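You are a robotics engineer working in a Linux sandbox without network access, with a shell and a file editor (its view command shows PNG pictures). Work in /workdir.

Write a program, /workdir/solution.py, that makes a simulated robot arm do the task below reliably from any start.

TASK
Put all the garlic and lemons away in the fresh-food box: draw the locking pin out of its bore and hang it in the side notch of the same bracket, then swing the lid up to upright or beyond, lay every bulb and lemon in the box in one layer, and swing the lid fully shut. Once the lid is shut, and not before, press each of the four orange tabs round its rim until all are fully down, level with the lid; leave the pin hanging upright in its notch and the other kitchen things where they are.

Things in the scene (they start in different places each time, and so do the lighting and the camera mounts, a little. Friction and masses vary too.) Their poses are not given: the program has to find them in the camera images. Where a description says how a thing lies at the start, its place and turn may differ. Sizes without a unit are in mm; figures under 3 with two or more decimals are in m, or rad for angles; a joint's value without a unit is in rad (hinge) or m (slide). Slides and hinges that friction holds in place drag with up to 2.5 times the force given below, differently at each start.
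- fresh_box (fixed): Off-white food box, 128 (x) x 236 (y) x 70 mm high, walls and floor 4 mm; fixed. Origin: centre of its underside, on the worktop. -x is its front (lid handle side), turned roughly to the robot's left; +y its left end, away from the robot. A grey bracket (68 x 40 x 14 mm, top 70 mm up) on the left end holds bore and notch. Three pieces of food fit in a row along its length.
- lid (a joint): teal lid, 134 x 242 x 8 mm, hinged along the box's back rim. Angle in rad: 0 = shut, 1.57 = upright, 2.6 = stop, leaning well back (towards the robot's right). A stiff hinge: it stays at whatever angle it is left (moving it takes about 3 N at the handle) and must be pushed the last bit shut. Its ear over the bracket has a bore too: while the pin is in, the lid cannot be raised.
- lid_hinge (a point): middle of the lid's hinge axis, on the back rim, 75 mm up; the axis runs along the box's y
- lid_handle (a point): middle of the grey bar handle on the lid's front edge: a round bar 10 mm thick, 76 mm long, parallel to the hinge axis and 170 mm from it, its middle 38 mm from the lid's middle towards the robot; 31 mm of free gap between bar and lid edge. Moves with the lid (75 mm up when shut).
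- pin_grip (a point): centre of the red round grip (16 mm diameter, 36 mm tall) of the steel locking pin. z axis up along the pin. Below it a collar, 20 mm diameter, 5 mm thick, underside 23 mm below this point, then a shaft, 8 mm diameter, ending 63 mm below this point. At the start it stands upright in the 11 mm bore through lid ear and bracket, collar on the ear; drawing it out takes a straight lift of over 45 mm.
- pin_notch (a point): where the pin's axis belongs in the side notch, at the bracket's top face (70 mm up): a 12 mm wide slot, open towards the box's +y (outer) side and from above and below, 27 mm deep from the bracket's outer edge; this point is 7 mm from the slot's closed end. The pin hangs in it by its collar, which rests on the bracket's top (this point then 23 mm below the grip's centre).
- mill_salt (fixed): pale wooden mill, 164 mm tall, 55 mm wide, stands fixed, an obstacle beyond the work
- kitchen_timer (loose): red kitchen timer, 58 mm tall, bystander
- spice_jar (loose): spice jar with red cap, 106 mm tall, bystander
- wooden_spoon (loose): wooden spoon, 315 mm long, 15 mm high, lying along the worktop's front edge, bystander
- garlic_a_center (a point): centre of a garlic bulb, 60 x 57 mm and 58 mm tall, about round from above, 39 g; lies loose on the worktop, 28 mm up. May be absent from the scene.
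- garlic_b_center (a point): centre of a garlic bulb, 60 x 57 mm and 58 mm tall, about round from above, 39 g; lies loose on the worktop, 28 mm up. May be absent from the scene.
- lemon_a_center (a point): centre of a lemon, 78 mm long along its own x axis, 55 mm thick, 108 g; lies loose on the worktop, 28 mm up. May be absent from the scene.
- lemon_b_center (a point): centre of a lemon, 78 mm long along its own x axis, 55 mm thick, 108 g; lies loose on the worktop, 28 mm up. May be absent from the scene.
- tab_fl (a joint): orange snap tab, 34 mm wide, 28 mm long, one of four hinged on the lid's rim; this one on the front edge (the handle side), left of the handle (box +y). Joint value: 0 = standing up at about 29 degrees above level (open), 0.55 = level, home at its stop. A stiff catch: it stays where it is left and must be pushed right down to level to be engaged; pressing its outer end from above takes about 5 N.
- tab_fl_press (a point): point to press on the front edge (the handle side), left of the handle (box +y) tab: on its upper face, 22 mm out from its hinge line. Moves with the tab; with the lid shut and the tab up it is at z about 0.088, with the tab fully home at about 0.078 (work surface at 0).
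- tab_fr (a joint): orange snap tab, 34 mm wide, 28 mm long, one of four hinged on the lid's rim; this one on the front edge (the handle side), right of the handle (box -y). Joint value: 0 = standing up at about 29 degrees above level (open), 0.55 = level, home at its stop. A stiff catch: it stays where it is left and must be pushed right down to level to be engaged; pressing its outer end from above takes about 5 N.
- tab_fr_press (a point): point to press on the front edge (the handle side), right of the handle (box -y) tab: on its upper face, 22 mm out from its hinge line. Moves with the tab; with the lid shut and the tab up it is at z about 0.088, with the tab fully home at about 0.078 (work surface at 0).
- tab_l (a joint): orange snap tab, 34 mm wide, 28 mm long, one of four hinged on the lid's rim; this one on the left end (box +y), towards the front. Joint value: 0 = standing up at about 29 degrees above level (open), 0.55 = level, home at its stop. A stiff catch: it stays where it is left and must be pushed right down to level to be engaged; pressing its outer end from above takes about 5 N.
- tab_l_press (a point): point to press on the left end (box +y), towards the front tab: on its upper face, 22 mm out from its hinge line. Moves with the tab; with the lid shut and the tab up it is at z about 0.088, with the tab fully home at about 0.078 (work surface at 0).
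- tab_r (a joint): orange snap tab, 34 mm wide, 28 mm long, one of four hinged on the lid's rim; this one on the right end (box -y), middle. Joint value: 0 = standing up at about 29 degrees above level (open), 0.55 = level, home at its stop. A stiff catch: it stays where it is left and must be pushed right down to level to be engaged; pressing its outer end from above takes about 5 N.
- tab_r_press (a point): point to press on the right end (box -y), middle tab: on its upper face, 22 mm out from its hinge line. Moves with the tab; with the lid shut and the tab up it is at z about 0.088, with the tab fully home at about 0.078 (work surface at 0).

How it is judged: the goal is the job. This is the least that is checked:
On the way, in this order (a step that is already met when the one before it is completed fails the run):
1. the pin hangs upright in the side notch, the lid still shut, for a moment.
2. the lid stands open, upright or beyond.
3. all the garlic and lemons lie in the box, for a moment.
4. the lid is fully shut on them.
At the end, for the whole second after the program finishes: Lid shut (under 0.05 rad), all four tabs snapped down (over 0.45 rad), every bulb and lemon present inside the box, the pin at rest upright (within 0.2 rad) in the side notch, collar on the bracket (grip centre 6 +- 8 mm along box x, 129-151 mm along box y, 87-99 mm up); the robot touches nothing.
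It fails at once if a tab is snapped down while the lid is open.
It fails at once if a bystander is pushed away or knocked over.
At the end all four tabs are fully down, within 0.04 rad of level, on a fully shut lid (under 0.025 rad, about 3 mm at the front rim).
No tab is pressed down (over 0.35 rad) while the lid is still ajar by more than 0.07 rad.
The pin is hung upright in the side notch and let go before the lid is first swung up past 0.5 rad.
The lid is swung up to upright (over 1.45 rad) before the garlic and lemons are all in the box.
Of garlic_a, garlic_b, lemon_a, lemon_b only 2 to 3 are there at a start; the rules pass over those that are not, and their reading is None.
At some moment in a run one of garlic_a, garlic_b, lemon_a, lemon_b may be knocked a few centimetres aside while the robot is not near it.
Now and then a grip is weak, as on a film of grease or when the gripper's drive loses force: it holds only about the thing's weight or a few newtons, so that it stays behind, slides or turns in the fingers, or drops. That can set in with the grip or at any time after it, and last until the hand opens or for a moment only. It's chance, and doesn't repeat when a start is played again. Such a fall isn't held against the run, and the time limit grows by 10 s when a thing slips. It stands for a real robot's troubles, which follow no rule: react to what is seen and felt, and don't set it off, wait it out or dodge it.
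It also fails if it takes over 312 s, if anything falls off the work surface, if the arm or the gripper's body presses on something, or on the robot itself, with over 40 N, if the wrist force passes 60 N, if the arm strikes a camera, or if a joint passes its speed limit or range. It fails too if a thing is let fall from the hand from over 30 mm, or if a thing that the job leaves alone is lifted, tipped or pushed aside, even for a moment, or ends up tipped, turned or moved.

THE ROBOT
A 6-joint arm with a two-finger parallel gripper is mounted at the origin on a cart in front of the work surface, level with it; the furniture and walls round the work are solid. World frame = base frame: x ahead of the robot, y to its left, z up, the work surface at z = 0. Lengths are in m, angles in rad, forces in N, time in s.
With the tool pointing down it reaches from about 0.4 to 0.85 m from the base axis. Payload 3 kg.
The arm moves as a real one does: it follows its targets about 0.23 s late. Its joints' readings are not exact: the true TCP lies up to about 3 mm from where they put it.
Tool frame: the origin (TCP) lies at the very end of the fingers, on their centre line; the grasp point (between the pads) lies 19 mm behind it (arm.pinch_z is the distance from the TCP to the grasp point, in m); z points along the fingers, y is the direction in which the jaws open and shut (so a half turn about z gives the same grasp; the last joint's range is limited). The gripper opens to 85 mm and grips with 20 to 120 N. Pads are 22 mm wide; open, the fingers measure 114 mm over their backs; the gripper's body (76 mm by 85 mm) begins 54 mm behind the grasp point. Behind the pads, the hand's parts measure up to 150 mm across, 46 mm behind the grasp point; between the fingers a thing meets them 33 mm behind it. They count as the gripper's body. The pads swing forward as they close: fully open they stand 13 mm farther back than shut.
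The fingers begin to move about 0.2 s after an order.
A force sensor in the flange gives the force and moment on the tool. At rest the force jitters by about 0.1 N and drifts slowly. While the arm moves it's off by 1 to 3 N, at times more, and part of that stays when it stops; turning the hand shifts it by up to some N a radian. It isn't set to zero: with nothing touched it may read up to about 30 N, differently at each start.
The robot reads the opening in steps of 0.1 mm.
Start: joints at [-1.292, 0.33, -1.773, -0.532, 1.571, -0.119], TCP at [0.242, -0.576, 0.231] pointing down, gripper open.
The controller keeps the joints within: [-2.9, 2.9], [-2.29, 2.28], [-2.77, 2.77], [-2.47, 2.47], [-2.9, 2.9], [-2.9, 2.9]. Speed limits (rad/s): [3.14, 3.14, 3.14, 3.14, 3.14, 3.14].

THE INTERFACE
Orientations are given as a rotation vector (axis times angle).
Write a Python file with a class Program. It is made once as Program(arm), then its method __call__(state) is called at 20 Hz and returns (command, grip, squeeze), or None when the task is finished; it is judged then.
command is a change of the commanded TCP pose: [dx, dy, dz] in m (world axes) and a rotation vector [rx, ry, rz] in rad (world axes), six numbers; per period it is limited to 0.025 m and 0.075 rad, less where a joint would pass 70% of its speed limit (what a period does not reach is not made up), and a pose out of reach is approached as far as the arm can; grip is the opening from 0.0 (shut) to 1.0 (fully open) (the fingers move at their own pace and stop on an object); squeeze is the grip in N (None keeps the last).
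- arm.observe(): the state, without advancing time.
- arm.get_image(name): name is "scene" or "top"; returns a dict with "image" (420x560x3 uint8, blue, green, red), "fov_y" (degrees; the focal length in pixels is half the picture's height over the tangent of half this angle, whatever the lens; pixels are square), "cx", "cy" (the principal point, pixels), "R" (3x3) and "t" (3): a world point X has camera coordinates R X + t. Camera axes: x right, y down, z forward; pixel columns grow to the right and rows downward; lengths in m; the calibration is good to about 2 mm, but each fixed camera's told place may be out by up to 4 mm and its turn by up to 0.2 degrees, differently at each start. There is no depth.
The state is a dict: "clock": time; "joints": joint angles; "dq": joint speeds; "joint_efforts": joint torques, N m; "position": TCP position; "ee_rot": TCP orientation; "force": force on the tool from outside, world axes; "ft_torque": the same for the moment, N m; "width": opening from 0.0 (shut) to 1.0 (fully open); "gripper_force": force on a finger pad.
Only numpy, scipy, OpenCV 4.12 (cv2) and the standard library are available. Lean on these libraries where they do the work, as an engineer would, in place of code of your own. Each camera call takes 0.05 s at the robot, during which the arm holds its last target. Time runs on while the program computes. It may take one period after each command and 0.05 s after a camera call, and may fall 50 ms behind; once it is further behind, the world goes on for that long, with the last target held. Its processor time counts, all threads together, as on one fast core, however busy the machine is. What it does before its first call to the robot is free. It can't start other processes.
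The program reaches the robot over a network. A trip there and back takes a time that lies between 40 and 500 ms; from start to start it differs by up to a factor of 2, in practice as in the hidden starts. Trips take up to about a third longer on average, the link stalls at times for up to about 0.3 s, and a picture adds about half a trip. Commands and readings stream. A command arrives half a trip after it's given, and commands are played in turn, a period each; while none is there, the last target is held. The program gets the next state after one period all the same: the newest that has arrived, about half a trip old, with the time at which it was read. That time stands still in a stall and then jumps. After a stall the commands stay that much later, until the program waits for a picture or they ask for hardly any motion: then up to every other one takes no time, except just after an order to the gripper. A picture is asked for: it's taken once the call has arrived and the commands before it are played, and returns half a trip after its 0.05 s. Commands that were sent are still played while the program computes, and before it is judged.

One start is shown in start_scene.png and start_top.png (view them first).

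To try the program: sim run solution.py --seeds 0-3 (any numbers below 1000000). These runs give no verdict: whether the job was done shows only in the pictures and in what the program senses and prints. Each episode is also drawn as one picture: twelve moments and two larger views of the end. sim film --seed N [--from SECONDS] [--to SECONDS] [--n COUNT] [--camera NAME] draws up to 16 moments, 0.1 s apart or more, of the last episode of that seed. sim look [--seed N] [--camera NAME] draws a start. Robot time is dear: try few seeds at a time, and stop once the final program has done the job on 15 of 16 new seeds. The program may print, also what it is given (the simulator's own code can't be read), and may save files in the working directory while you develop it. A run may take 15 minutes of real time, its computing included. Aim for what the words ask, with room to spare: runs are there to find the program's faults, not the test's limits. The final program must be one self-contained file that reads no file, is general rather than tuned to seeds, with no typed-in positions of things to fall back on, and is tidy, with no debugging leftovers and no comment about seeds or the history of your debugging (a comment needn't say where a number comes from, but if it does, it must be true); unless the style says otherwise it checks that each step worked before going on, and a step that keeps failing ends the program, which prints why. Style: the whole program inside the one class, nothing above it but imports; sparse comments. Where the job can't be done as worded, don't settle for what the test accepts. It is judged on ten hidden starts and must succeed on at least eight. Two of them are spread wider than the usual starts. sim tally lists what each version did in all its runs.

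View /workdir/start_scene.png

View /workdir/start_top.png

```bash
cd /workdir; ls -la; sim --help; sim run --help; sim look --help; sim film --help; nproc; python3 -c "import sys,scipy,numpy;print(sys.version,scipy.__version__,numpy.__version__)"
```

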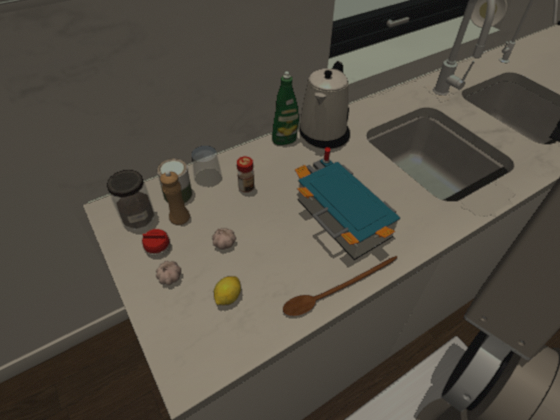

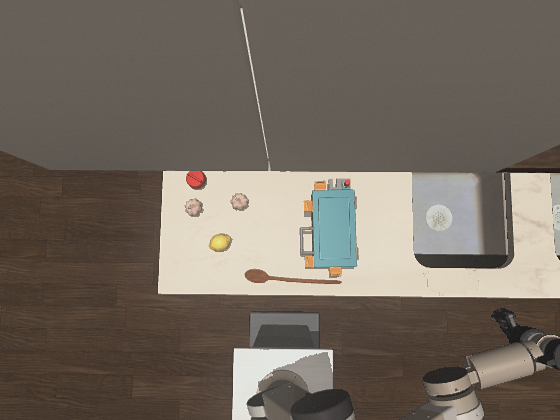

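```text
total 588
drwxr-xr-x  3 agent agent   4096 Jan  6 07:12 .
drwxr-xr-x 23 root  root    4096 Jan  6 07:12 ..
drwxr-xr-x  2 agent agent   4096 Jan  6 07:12 pics
-rw-r--r--  1 agent agent 280674 Jan  1  1970 start_scene.png
-rw-r--r--  1 agent agent 305819 Jan  1  1970 start_top.png
usage: sim [-h] {run,look,film,tally} ...

positional arguments:
  {run,look,film,tally}

options:
  -h, --help            show this help message and exit
usage: sim run [-h] [--seeds SEEDS] [--film] program

positional arguments:
  program

options:
  -h, --help     show this help message and exit
  --seeds SEEDS
  --film
usage: sim look [-h] [--seed SEED] [--camera CAMERA]

options:
  -h, --help       show this help message and exit
  --seed SEED
  --camera CAMERA
usage: sim film [-h] [--seed SEED] [--from START] [--to STOP] [--n N]
                [--camera CAMERA]

options:
  -h, --help       show this help message and exit
  --seed SEED
  --from START
  --to STOP
  --n N
  --camera CAMERA
4
3.13.15 (main, Aug  5 2026, 12:25:43) [GCC 15.3.0] 1.16.1 2.3.5
```

```bash
cd /workdir; for s in 0 1 2; do sim look --seed $s; done; ls pics; cat > probe.py <<'E'
import numpy as np, cv2, pickle, time, os
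class Program:
    def __init__(s, arm):
        s.arm=arm
        print([a for a in dir(arm) if not a.startswith('_')], arm.pinch_z)
        d={n:arm.get_image(n) for n in ('scene','top')}
        d['state']=arm.observe()
        k=0
        while os.path.exists(f'/workdir/data/s{k}.pkl'): k+=1
        pickle.dump(d,open(f'/workdir/data/s{k}.pkl','wb'))
        print(k,d['state'])
        for n in ('scene','top'): print({a:b for a,b in d[n].items() if a!='image'})
    def __call__(s,st): return None
E
mkdir -p data; time sim run probe.py --seeds 0; ls data pics
```

```text
picture: /workdir/pics/look_1.png
picture: /workdir/pics/look_2.png
picture: /workdir/pics/look_3.png
look_1.png
look_2.png
look_3.png
seed 0: ran (1.6 s)
  peaks (forces smoothed over 0.04 s; joint_speed as a share of its limit): {'wrist_N': 0.02, 'joint_speed': 0.0}
  printed:
    ['PlanningError', 'get_image', 'observe', 'pinch_z'] 0.0187
    0 {'clock': 0.2667, 'joints': array([-1.29201469,  0.33039248, -1.77327156, -0.53167145,  1.57079418,
           -0.11900294]), 'dq': array([ 0.00021097,  0.00017894, -0.00150125, -0.00082144,  0.00106005,
           -0.00033154]), 'joint_efforts': array([ 1.55640881e-02, -3.74850356e+01,  2.29748599e+01, -5.66992687e+00,
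           -2.28524161e-02, -5.20023013e-03]), 'position': array([ 0.24203384, -0.57597622,  0.23072881]), 'ee_rot': array([-2.61592347e+00,  1.73829913e+00,  1.43235019e-03]), 'force': array([  4.26242205,   7.47462968, -12.8086772 ]), 'ft_torque': array([ 0.23972202, -0.02325625,  0.0764134 ]), 'gripper_force': 0.0, 'width': 0.9998126463700234}
    {'fov_y': 55.488760552568664, 'cx': 283.04353604720234, 'cy': 206.1152409399405, 'R': array([[-0.58884313, -0.80802804, -0.018827  ],
           [-0.60001423,  0.45262433, -0.65963183],
           [ 0.54152257, -0.37712321, -0.75135304]]), 't': array([0.31614549, 0.3956268 , 0.70040737])}
    {'fov_y': 52.31181757555459, 'cx': 279.52478235436496, 'cy': 211.62666622577362, 'R': array([[ 0.00407156, -0.99998954,  0.00208571],
           [-0.99242635, -0.00429682, -0.12276595],
           [ 0.12277363, -0.00157007, -0.99243346]]), 't': array([0.01286088, 0.59172589, 1.3290577 ])}
1 run
data:
s0.pkl

pics:
look_1.png
look_2.png
look_3.png

real	0m3.306s
user	0m0.028s
sys	0m0.000s
```

```bash
cd /workdir; sed -i '/print(\[a/d;/print(k,d/d;/for n in (.scene.,.top.): print/d' probe.py; sim run probe.py --seeds 1-11 | tail -3; cat > view.py <<'E'
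import pickle,cv2,numpy as np
for n in ('scene','top'):
  ims=[pickle.load(open(f'data/s{k}.pkl','rb'))[n] for k in range(12)]
  for d in ims: print(n,np.round(-d['R'].T@d['t'],3),round(d['fov_y'],1))
  if n=='top': a=[cv2.resize(d['image'][130:330,130:430],None,fx=2,fy=2,interpolation=cv2.INTER_CUBIC) for d in ims]
  else: a=[d['image'] for d in ims]
  cv2.imwrite(f'all_{n}.png',np.vstack([np.hstack(a[i:i+3]) for i in range(0,12,3)]))
E
python3 view.py; ls data
```

View /workdir/all_scene.png

View /workdir/all_top.png

View /workdir/pics/look_1.png

```text
seed 11: ran (1.66 s)
  peaks (forces smoothed over 0.04 s; joint_speed as a share of its limit): {'wrist_N': 0.02, 'joint_speed': 0.0}
11 run
scene [0.044 0.341 0.793] 55.5
scene [0.04  0.339 0.804] 55.5
scene [0.06  0.358 0.798] 55.5
scene [0.049 0.35  0.808] 55.5
scene [0.056 0.361 0.818] 55.5
scene [0.05  0.367 0.795] 55.5
scene [0.062 0.367 0.819] 55.5
scene [0.031 0.346 0.791] 55.5
scene [0.028 0.359 0.815] 55.5
scene [0.031 0.36  0.793] 55.5
scene [0.042 0.372 0.795] 55.5
scene [0.032 0.364 0.816] 55.5
top [0.424 0.017 1.392] 52.3
top [ 4.110e-01 -1.000e-03  1.415e+00] 52.3
top [0.426 0.006 1.389] 52.3
top [ 4.260e-01 -1.000e-03  1.411e+00] 52.3
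top [0.428 0.005 1.386] 52.3
top [0.402 0.005 1.416] 52.3
top [ 0.411 -0.014  1.415] 52.3
top [0.428 0.016 1.385] 52.3
top [0.401 0.012 1.406] 52.3
top [0.414 0.003 1.419] 52.3
top [ 3.980e-01 -1.000e-03  1.412e+00] 52.3
top [0.404 0.004 1.386] 52.3
s0.pkl
s1.pkl
s10.pkl
s11.pkl
s2.pkl
s3.pkl
s4.pkl
s5.pkl
s6.pkl
s7.pkl
s8.pkl
s9.pkl
```

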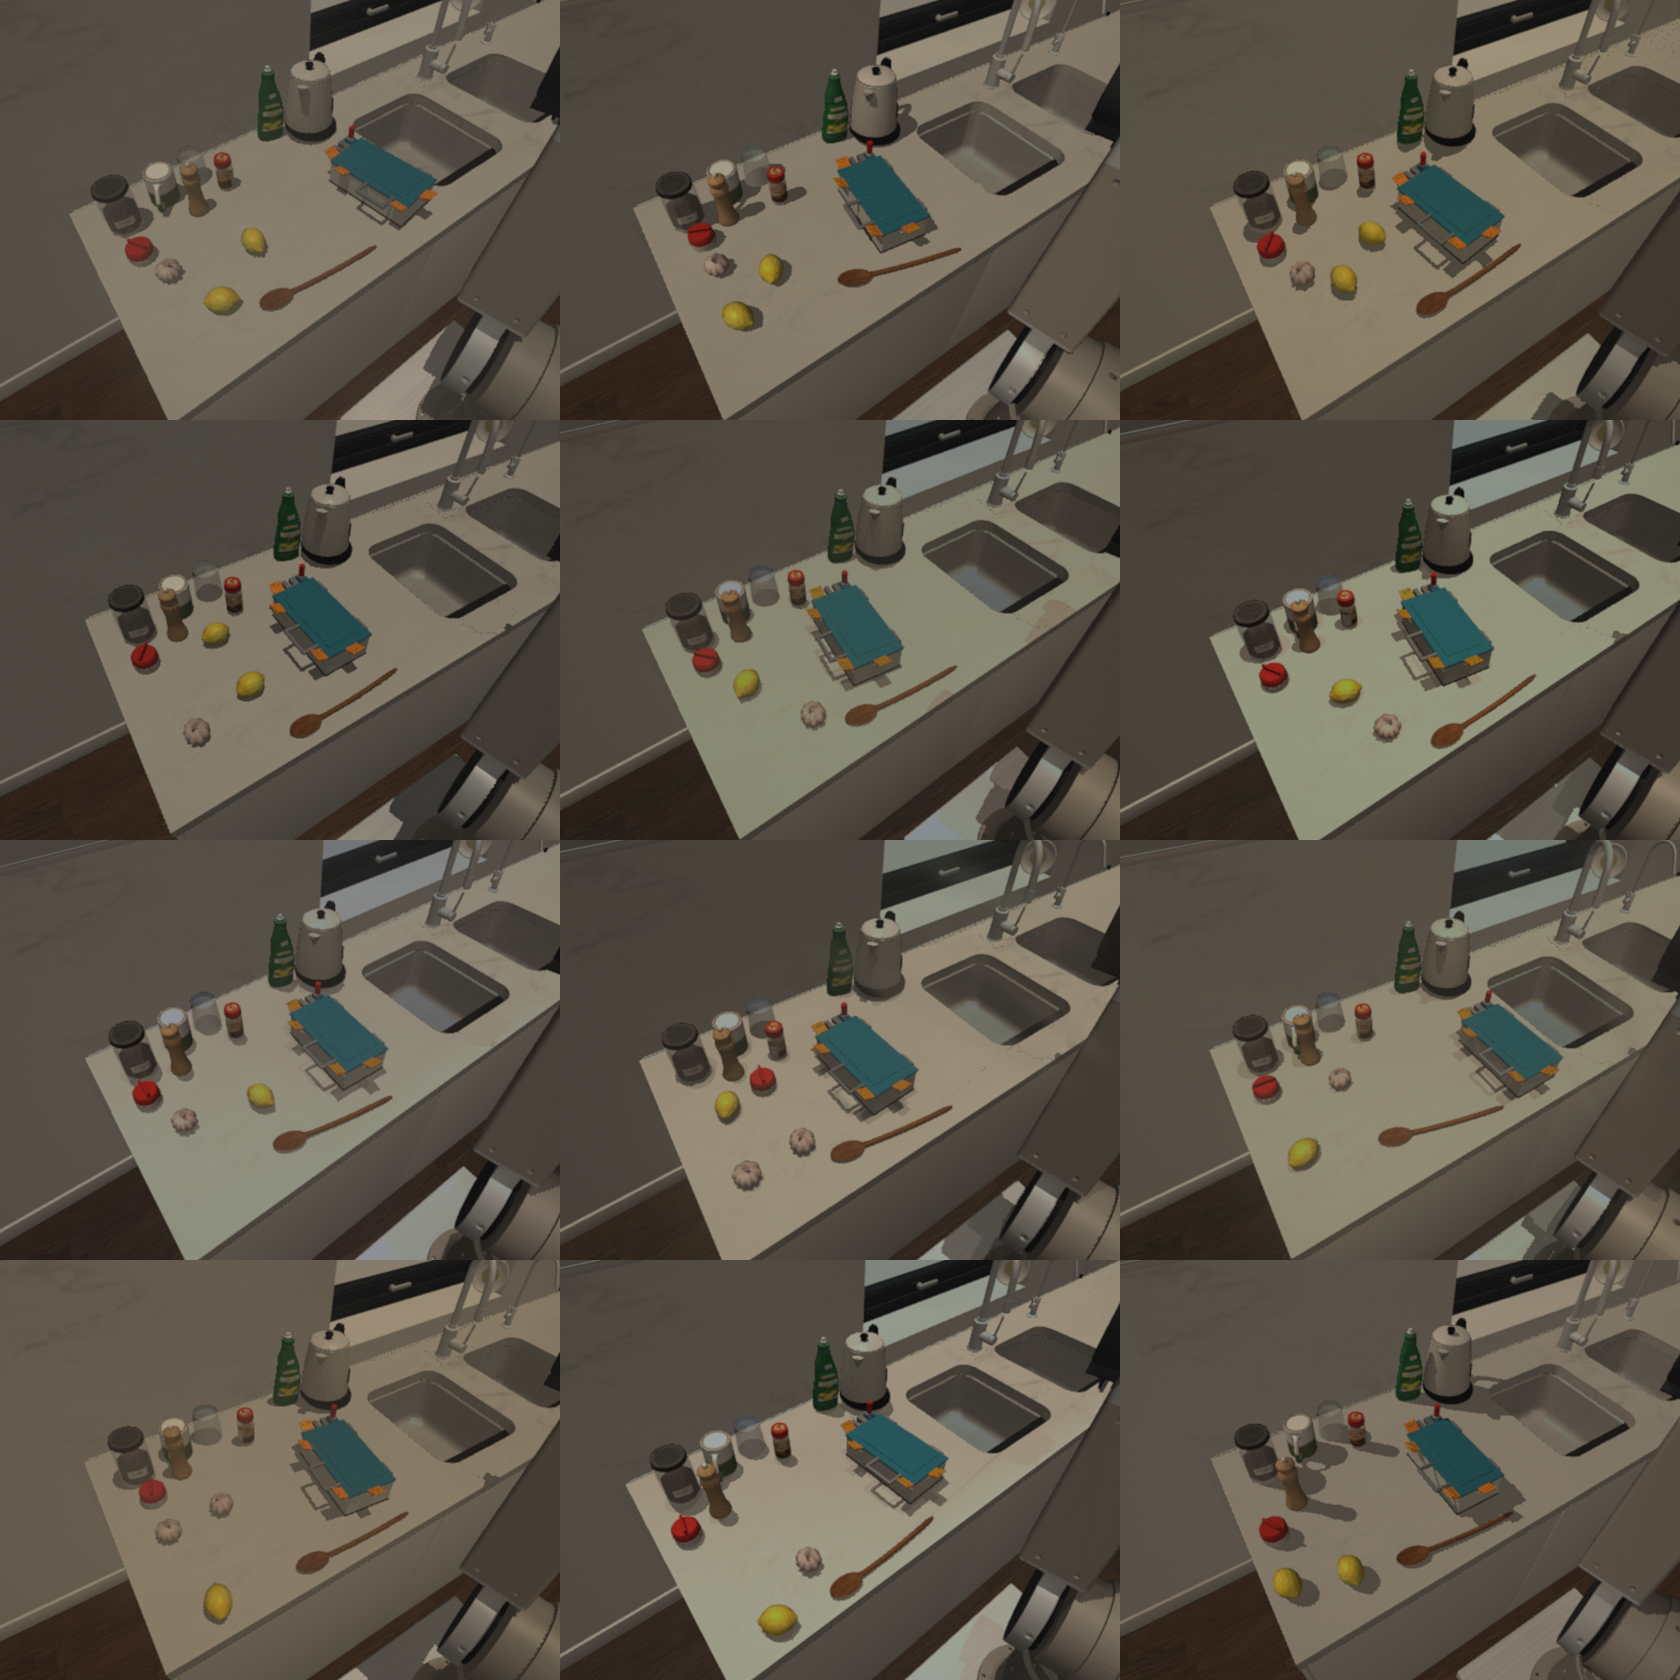

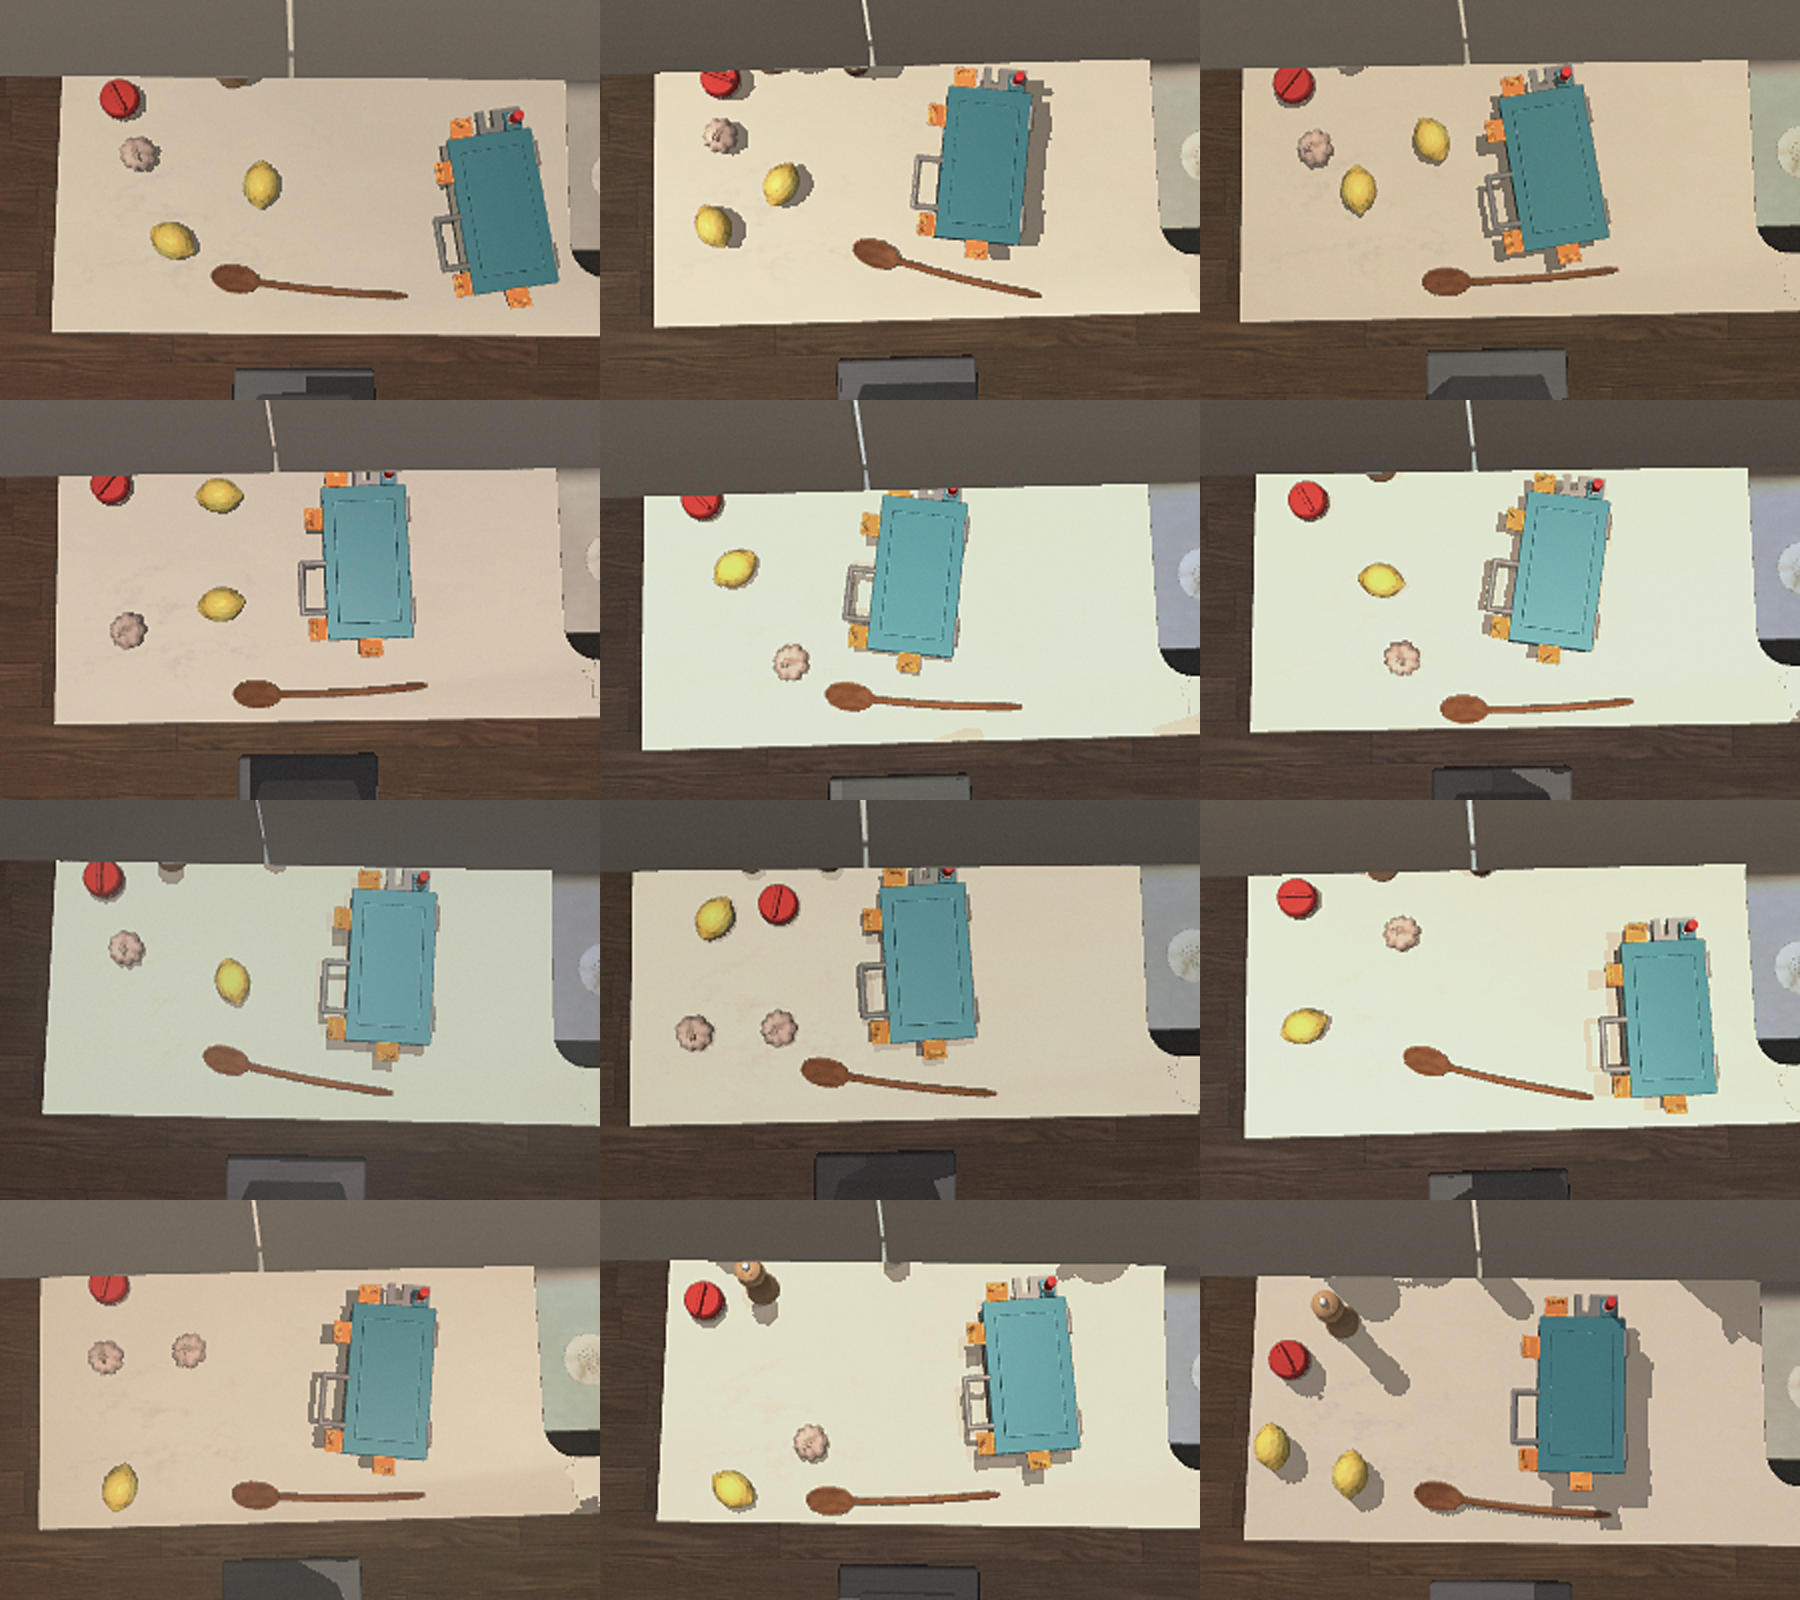

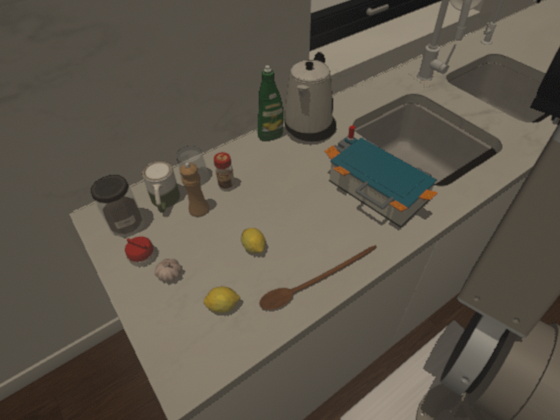

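```bash
cd /workdir; sim look --seed 0 --camera foo; cat > v2.py <<'E'
import pickle,cv2,numpy as np
out=[]
for k,(cs,ct) in {11:((335,200),(320,230)),8:((390,205),(360,235)),5:((325,205),(310,215))}.items():
  d=pickle.load(open(f'data/s{k}.pkl','rb'))
  a=d['scene']['image'][cs[1]-70:cs[1]+70,cs[0]-70:cs[0]+70]; a=cv2.convertScaleAbs(a,alpha=1.7)
  b=d['top']['image'][ct[1]-70:ct[1]+70,ct[0]-70:ct[0]+70]
  out.append(np.vstack([cv2.resize(x,None,fx=5,fy=5,interpolation=cv2.INTER_CUBIC) for x in (a,b)]))
cv2.imwrite('z.png',np.hstack(out))
E
python3 v2.py
```

View /workdir/z.png

```text
refused: cameras: scene, top
```

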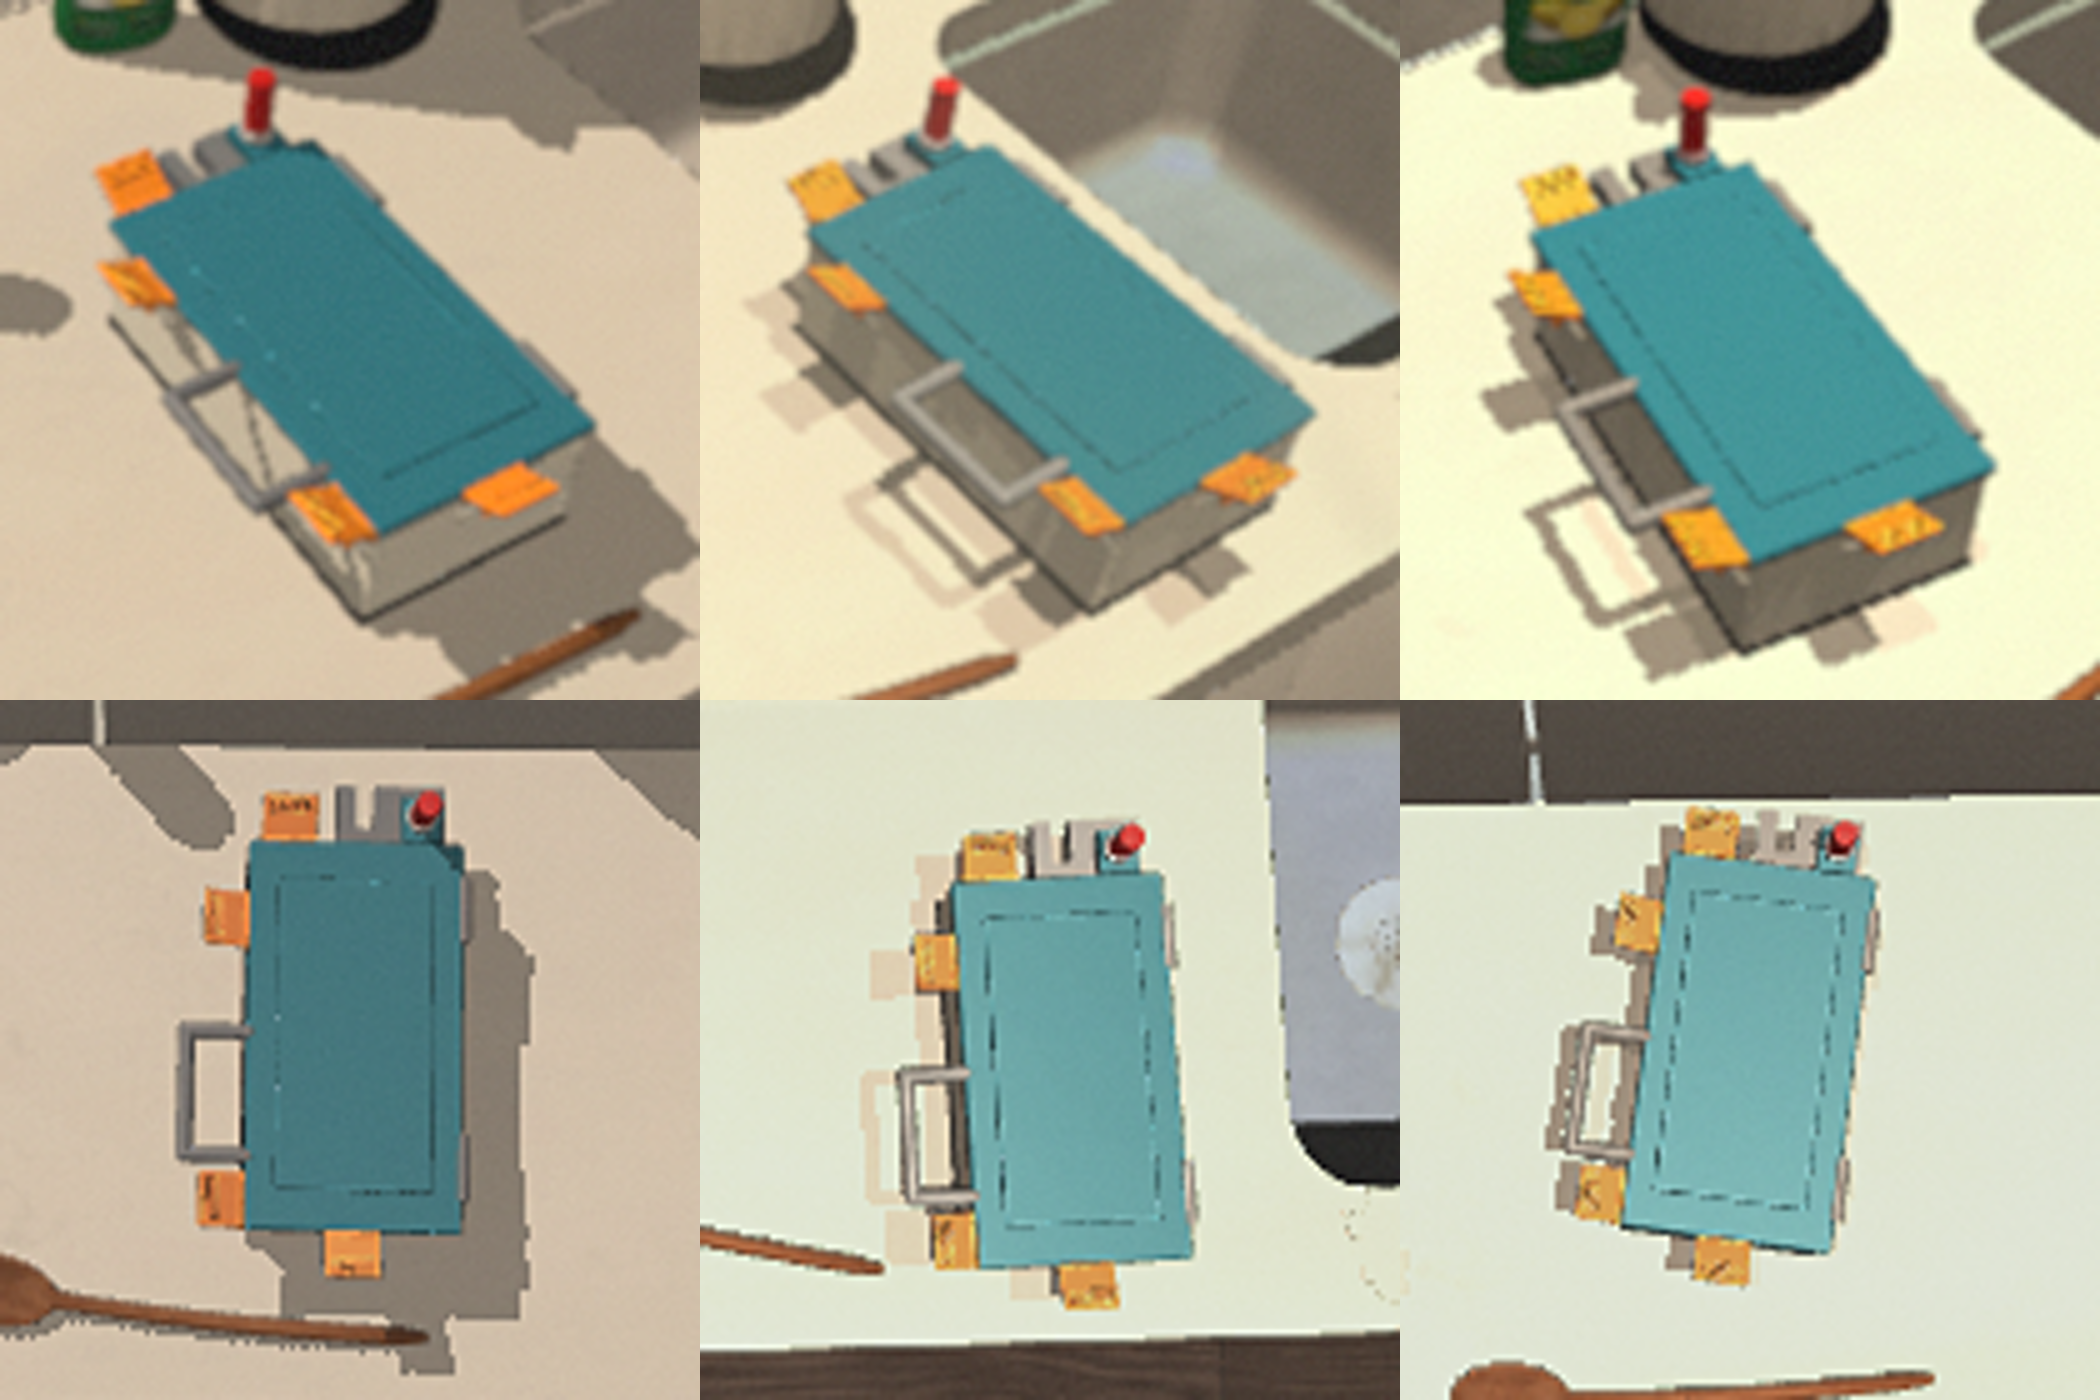

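```bash
cd /workdir; cat > vis.py <<'E'
import pickle,cv2,numpy as np
from scipy.optimize import least_squares
from scipy.ndimage import map_coordinates
def foc(c): return 210/np.tan(np.radians(c['fov_y'])/2)
def proj(c,X):
    p=np.asarray(X)@c['R'].T+c['t']; return p[...,:2]/p[...,2:]*foc(c)+[c['cx'],c['cy']]
def back(c,uv,z):
    uv=np.asarray(uv,float); d=np.concatenate([(uv-[c['cx'],c['cy']])/foc(c),np.ones(uv.shape[:-1]+(1,))],-1)@c['R']
    o=-c['R'].T@c['t']; return o+d*((z-o[2])/d[...,2:])
def W(p,X):
    X=np.asarray(X,float);c,s=np.cos(p[2]),np.sin(p[2]); return X@np.array([[c,s,0],[-s,c,0],[0,0,1]])+[p[0],p[1],0]
def teal(c):
    im=c['image'].astype(float); return (np.minimum(im[...,0],im[...,1])-im[...,2])
def fit(c,free=False):
    T=teal(c); m=(T>14).astype(np.uint8); m=cv2.morphologyEx(m,cv2.MORPH_OPEN,np.ones((3,3)))
    n,l,st,_=cv2.connectedComponentsWithStats(m)
    hsv=cv2.cvtColor(c['image'],cv2.COLOR_BGR2HSV)
    k=max(range(1,n),key=lambda k:((l==k)&(hsv[...,1]>80)).sum())
    m=cv2.morphologyEx((l==k).astype(np.uint8),cv2.MORPH_OPEN,cv2.getStructuringElement(cv2.MORPH_ELLIPSE,(3,3)))
    v,u=np.nonzero(m); P=back(c,np.c_[u,v],.078)[:,:2]; mu=P.mean(0); e=np.linalg.eigh(np.cov(P.T))[1][:,1]; e*=np.sign(e[0])
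    p=np.r_[mu,np.arctan2(e[1],e[0])-np.pi/2]
    o=-c['R'].T@c['t']
    for it in range(4):
        obs=[]
        for ax,sg,h,rng in ((0,1,.067,[(-.11,.11)]),(0,-1,.067,[(.008,.04),(.09,.115),(-.06,-.015)]),(1,1,.121,[(-.02,.025)]),(1,-1,.121,[(-.06,-.025),(.025,.06)])):
            nb=np.zeros(3);nb[ax]=sg; nw=W([0,0,p[2]],nb)
            z=.071 if (o-W(p,nb*h))@nw>0 else .079
            for a,b in rng:
              for s in np.arange(a,b,.003):
                q=nb*h;q[1-ax]=s;q[2]=z
                ds=np.linspace(-.010,.010,41); Xs=W(p,q+ds[:,None]*nb); uv=proj(c,Xs)
                pr=map_coordinates(T,[uv[:,1],uv[:,0]],order=1)
                hi,lo=pr[:6].mean(),pr[-6:].mean()
                if hi-lo<15: continue
                i=np.argmax(pr<(hi+lo)/2)
                if i==0: continue
                f=((hi+lo)/2-pr[i-1])/(pr[i]-pr[i-1]); obs.append((*(Xs[i-1]+f*(Xs[i]-Xs[i-1]))[:2],ax,sg,h))
        obs=np.array(obs); ax=obs[:,2].astype(int)
        def res(q):
            d=obs[:,:2]-q[:2];cs,sn=np.cos(q[2]),np.sin(q[2]); L=np.c_[d[:,0]*cs+d[:,1]*sn,-d[:,0]*sn+d[:,1]*cs]
            return L[np.arange(len(L)),ax]*obs[:,3]-obs[:,4]-q[3:][ax]
        r=least_squares(res,np.r_[p,0,0],loss='soft_l1',f_scale=.0007); p=r.x[:3]
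    return p,r.x[3:],np.std(r.fun)
def rect(c,p,z,sc=3000):
    xs=np.arange(-.13,.10,1/sc);ys=np.arange(.18,-.17,-1/sc);X,Y=np.meshgrid(xs,ys)
    uv=proj(c,W(p,np.stack([X,Y,X*0+z],-1))).astype(np.float32)
    return cv2.remap(c['image'],uv[...,0],uv[...,1],cv2.INTER_CUBIC)
if __name__=='__main__':
  acc={'top':[],'scene':[]}
  for k in range(12):
    d=pickle.load(open(f'data/s{k}.pkl','rb'));ps={}
    for n in ('top','scene'):
        p,g,s=fit(d[n]);ps[n]=p; print(k,n,np.round(p[:2]*1000,1),np.round(np.degrees(p[2]),2),np.round(g*1000,1),round(s*1000,2),end=' | ')
        if n=='scene' or k in(0,2,5,8,9,10,11): acc[n].append(rect(d[n],p,.076))
    print(np.round((ps['top']-ps['scene'])*1000,1))
  o=[]
  for n in acc:
    a=np.mean(acc[n],0); a=np.clip(a*(1.8 if n=='scene' else 1),0,255).astype(np.uint8)
    for x in range(-120,100,20): cv2.line(a,((x+130)*3,0),((x+130)*3,1050),(0,0,0) if x else (0,0,255),1); cv2.putText(a,str(x),((x+130)*3,12),0,.4,(255,0,0))
    for y in range(-160,180,20): cv2.line(a,(0,(180-y)*3),(690,(180-y)*3),(0,0,0) if y else (0,0,255),1); cv2.putText(a,str(y),(0,(180-y)*3),0,.4,(255,0,0))
    o.append(a)
  cv2.imwrite('z.png',np.hstack(o))
E
python3 vis.py
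cat > cab.py <<'E'
from vis import *
A=[]
for k in range(12):
    c=pickle.load(open(f'data/s{k}.pkl','rb'))['top']; g=c['image'].astype(float).mean(2)
    pts=[];fr=[]
    for u in range(175,400,4):
        col=g[140:200,u]; i=np.argmax(np.diff(col)); 
        if np.diff(col)[i]>40: pts.append((u,140+i+.5))
        col=g[270:308,u]; i=len(col)-1-np.argmax(col[::-1]>140); fr.append((u,270+i+.5))
    P=back(c,pts,0); o=-c['R'].T@c['t']; F=back(c,fr,0)
    co=np.polyfit(P[:,1],P[:,0],1); print(k,np.round(o,3),np.round(co,4),np.round(np.polyfit(F[:,1],F[:,0],2),4), round(co[1]-np.polyfit(F[:,1],F[:,0],1)[1],4))
E
python3 cab.py
```

View /workdir/z.png

```text
0 top [ 516.4 -296.4] -81.29 [-1.2 -0.5] 0.46 | 0 scene [ 508.5 -296.5] -81.17 [-3.3 -2. ] 0.68 | [ 8.   0.1 -2.1]
1 top [ 565.7 -128.6] -97.56 [-0.6 -0.2] 0.83 | 1 scene [ 559.1 -123.4] -97.45 [-2.8 -3. ] 0.51 | [ 6.6 -5.2 -1.9]
2 top [548.8 -86.9] -81.75 [-0.8 -0.6] 0.52 | 2 scene [552.2 -89.8] -81.73 [-3.  -2.5] 0.49 | [-3.4  3.  -0.2]
3 top [ 570.5 -100.7] -88.46 [-0.6 -0.5] 0.6 | 3 scene [573. -98.] -88.47 [-2.3 -1.9] 0.54 | [-2.6 -2.7  0.3]
4 top [574.1 -33.4] -97.84 [-1.1 -1.1] 0.85 | 4 scene [578.9 -34.8] -97.47 [-2.  -2.3] 0.51 | [-4.8  1.4 -6.5]
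5 top [566.2 -93.5] -98.91 [-1.1 -0.9] 0.79 | 5 scene [530.6 -88.2] -98.71 [-2.9 -0.8] 0.84 | [35.7 -5.2 -3.6]
6 top [ 566.3 -149.7] -92.12 [-0.7 -0.3] 0.75 | 6 scene [ 569.9 -149.3] -92.21 [-2.2 -1.8] 0.51 | [-3.6 -0.4  1.6]
7 top [567.  -62.2] -86.99 [-0.6 -0.6] 0.59 | 7 scene [561.9 -61.6] -87.11 [-2.7 -2.6] 0.56 | [ 5.1 -0.6  2.1]
8 top [ 489.4 -265.9] -88.73 [-1.3 -0.7] 0.7 | 8 scene [ 495.4 -267.4] -88.87 [-2.7 -1.5] 0.56 | [-6.   1.5  2.4]
9 top [ 541.1 -158.4] -96.45 [-0.8 -0.7] 0.61 | 9 scene [ 541.7 -159.8] -96.44 [-2.5 -2. ] 0.67 | [-0.6  1.4 -0.2]
10 top [ 562.7 -187. ] -85.13 [-0.9 -0.5] 0.72 | 10 scene [ 555.5 -186.3] -85.1 [-3.2 -2.3] 0.64 | [ 7.2 -0.6 -0.5]
11 top [ 545.  -120.4] -91.05 [-0.6 -0.5] 0.6 | 11 scene [ 547.4 -120.3] -90.9 [-2.5 -2.7] 0.57 | [-2.4 -0.1 -2.7]
0 [0.424 0.017 1.392] [-0.0176  0.7337] [-0.0016  0.0037  0.3224] 0.4114
1 [ 4.110e-01 -1.000e-03  1.415e+00] [-0.0368  0.7371] [0.0012 0.0007 0.3229] 0.4141
2 [0.426 0.006 1.389] [-0.0273  0.7239] [0.0077 0.0007 0.3171] 0.4064
3 [ 4.260e-01 -1.000e-03  1.411e+00] [-0.0366  0.7197] [-3.000e-04 -1.600e-03  3.195e-01] 0.4003
4 [0.428 0.005 1.386] [-0.0196  0.7208] [0.0024 0.0042 0.3156] 0.4051
5 [0.402 0.005 1.416] [0.0011 0.7455] [0.0021 0.0025 0.3192] 0.4263
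6 [ 0.411 -0.014  1.415] [-0.0415  0.7348] [-0.     -0.0018  0.3204] 0.4144
7 [0.428 0.016 1.385] [-0.0123  0.7263] [-0.0023 -0.0017  0.3216] 0.4048
8 [0.401 0.012 1.406] [-0.0033  0.7491] [0.0052 0.0015 0.3183] 0.4306
9 [0.414 0.003 1.419] [-0.0217  0.7326] [-0.0038  0.0008  0.3203] 0.4124
10 [ 3.980e-01 -1.000e-03  1.412e+00] [-0.001   0.7519] [-0.003   0.0023  0.325 ] 0.427
11 [0.404 0.004 1.386] [-0.0109  0.7218] [ 0.0049 -0.0004  0.3141] 0.4075
```

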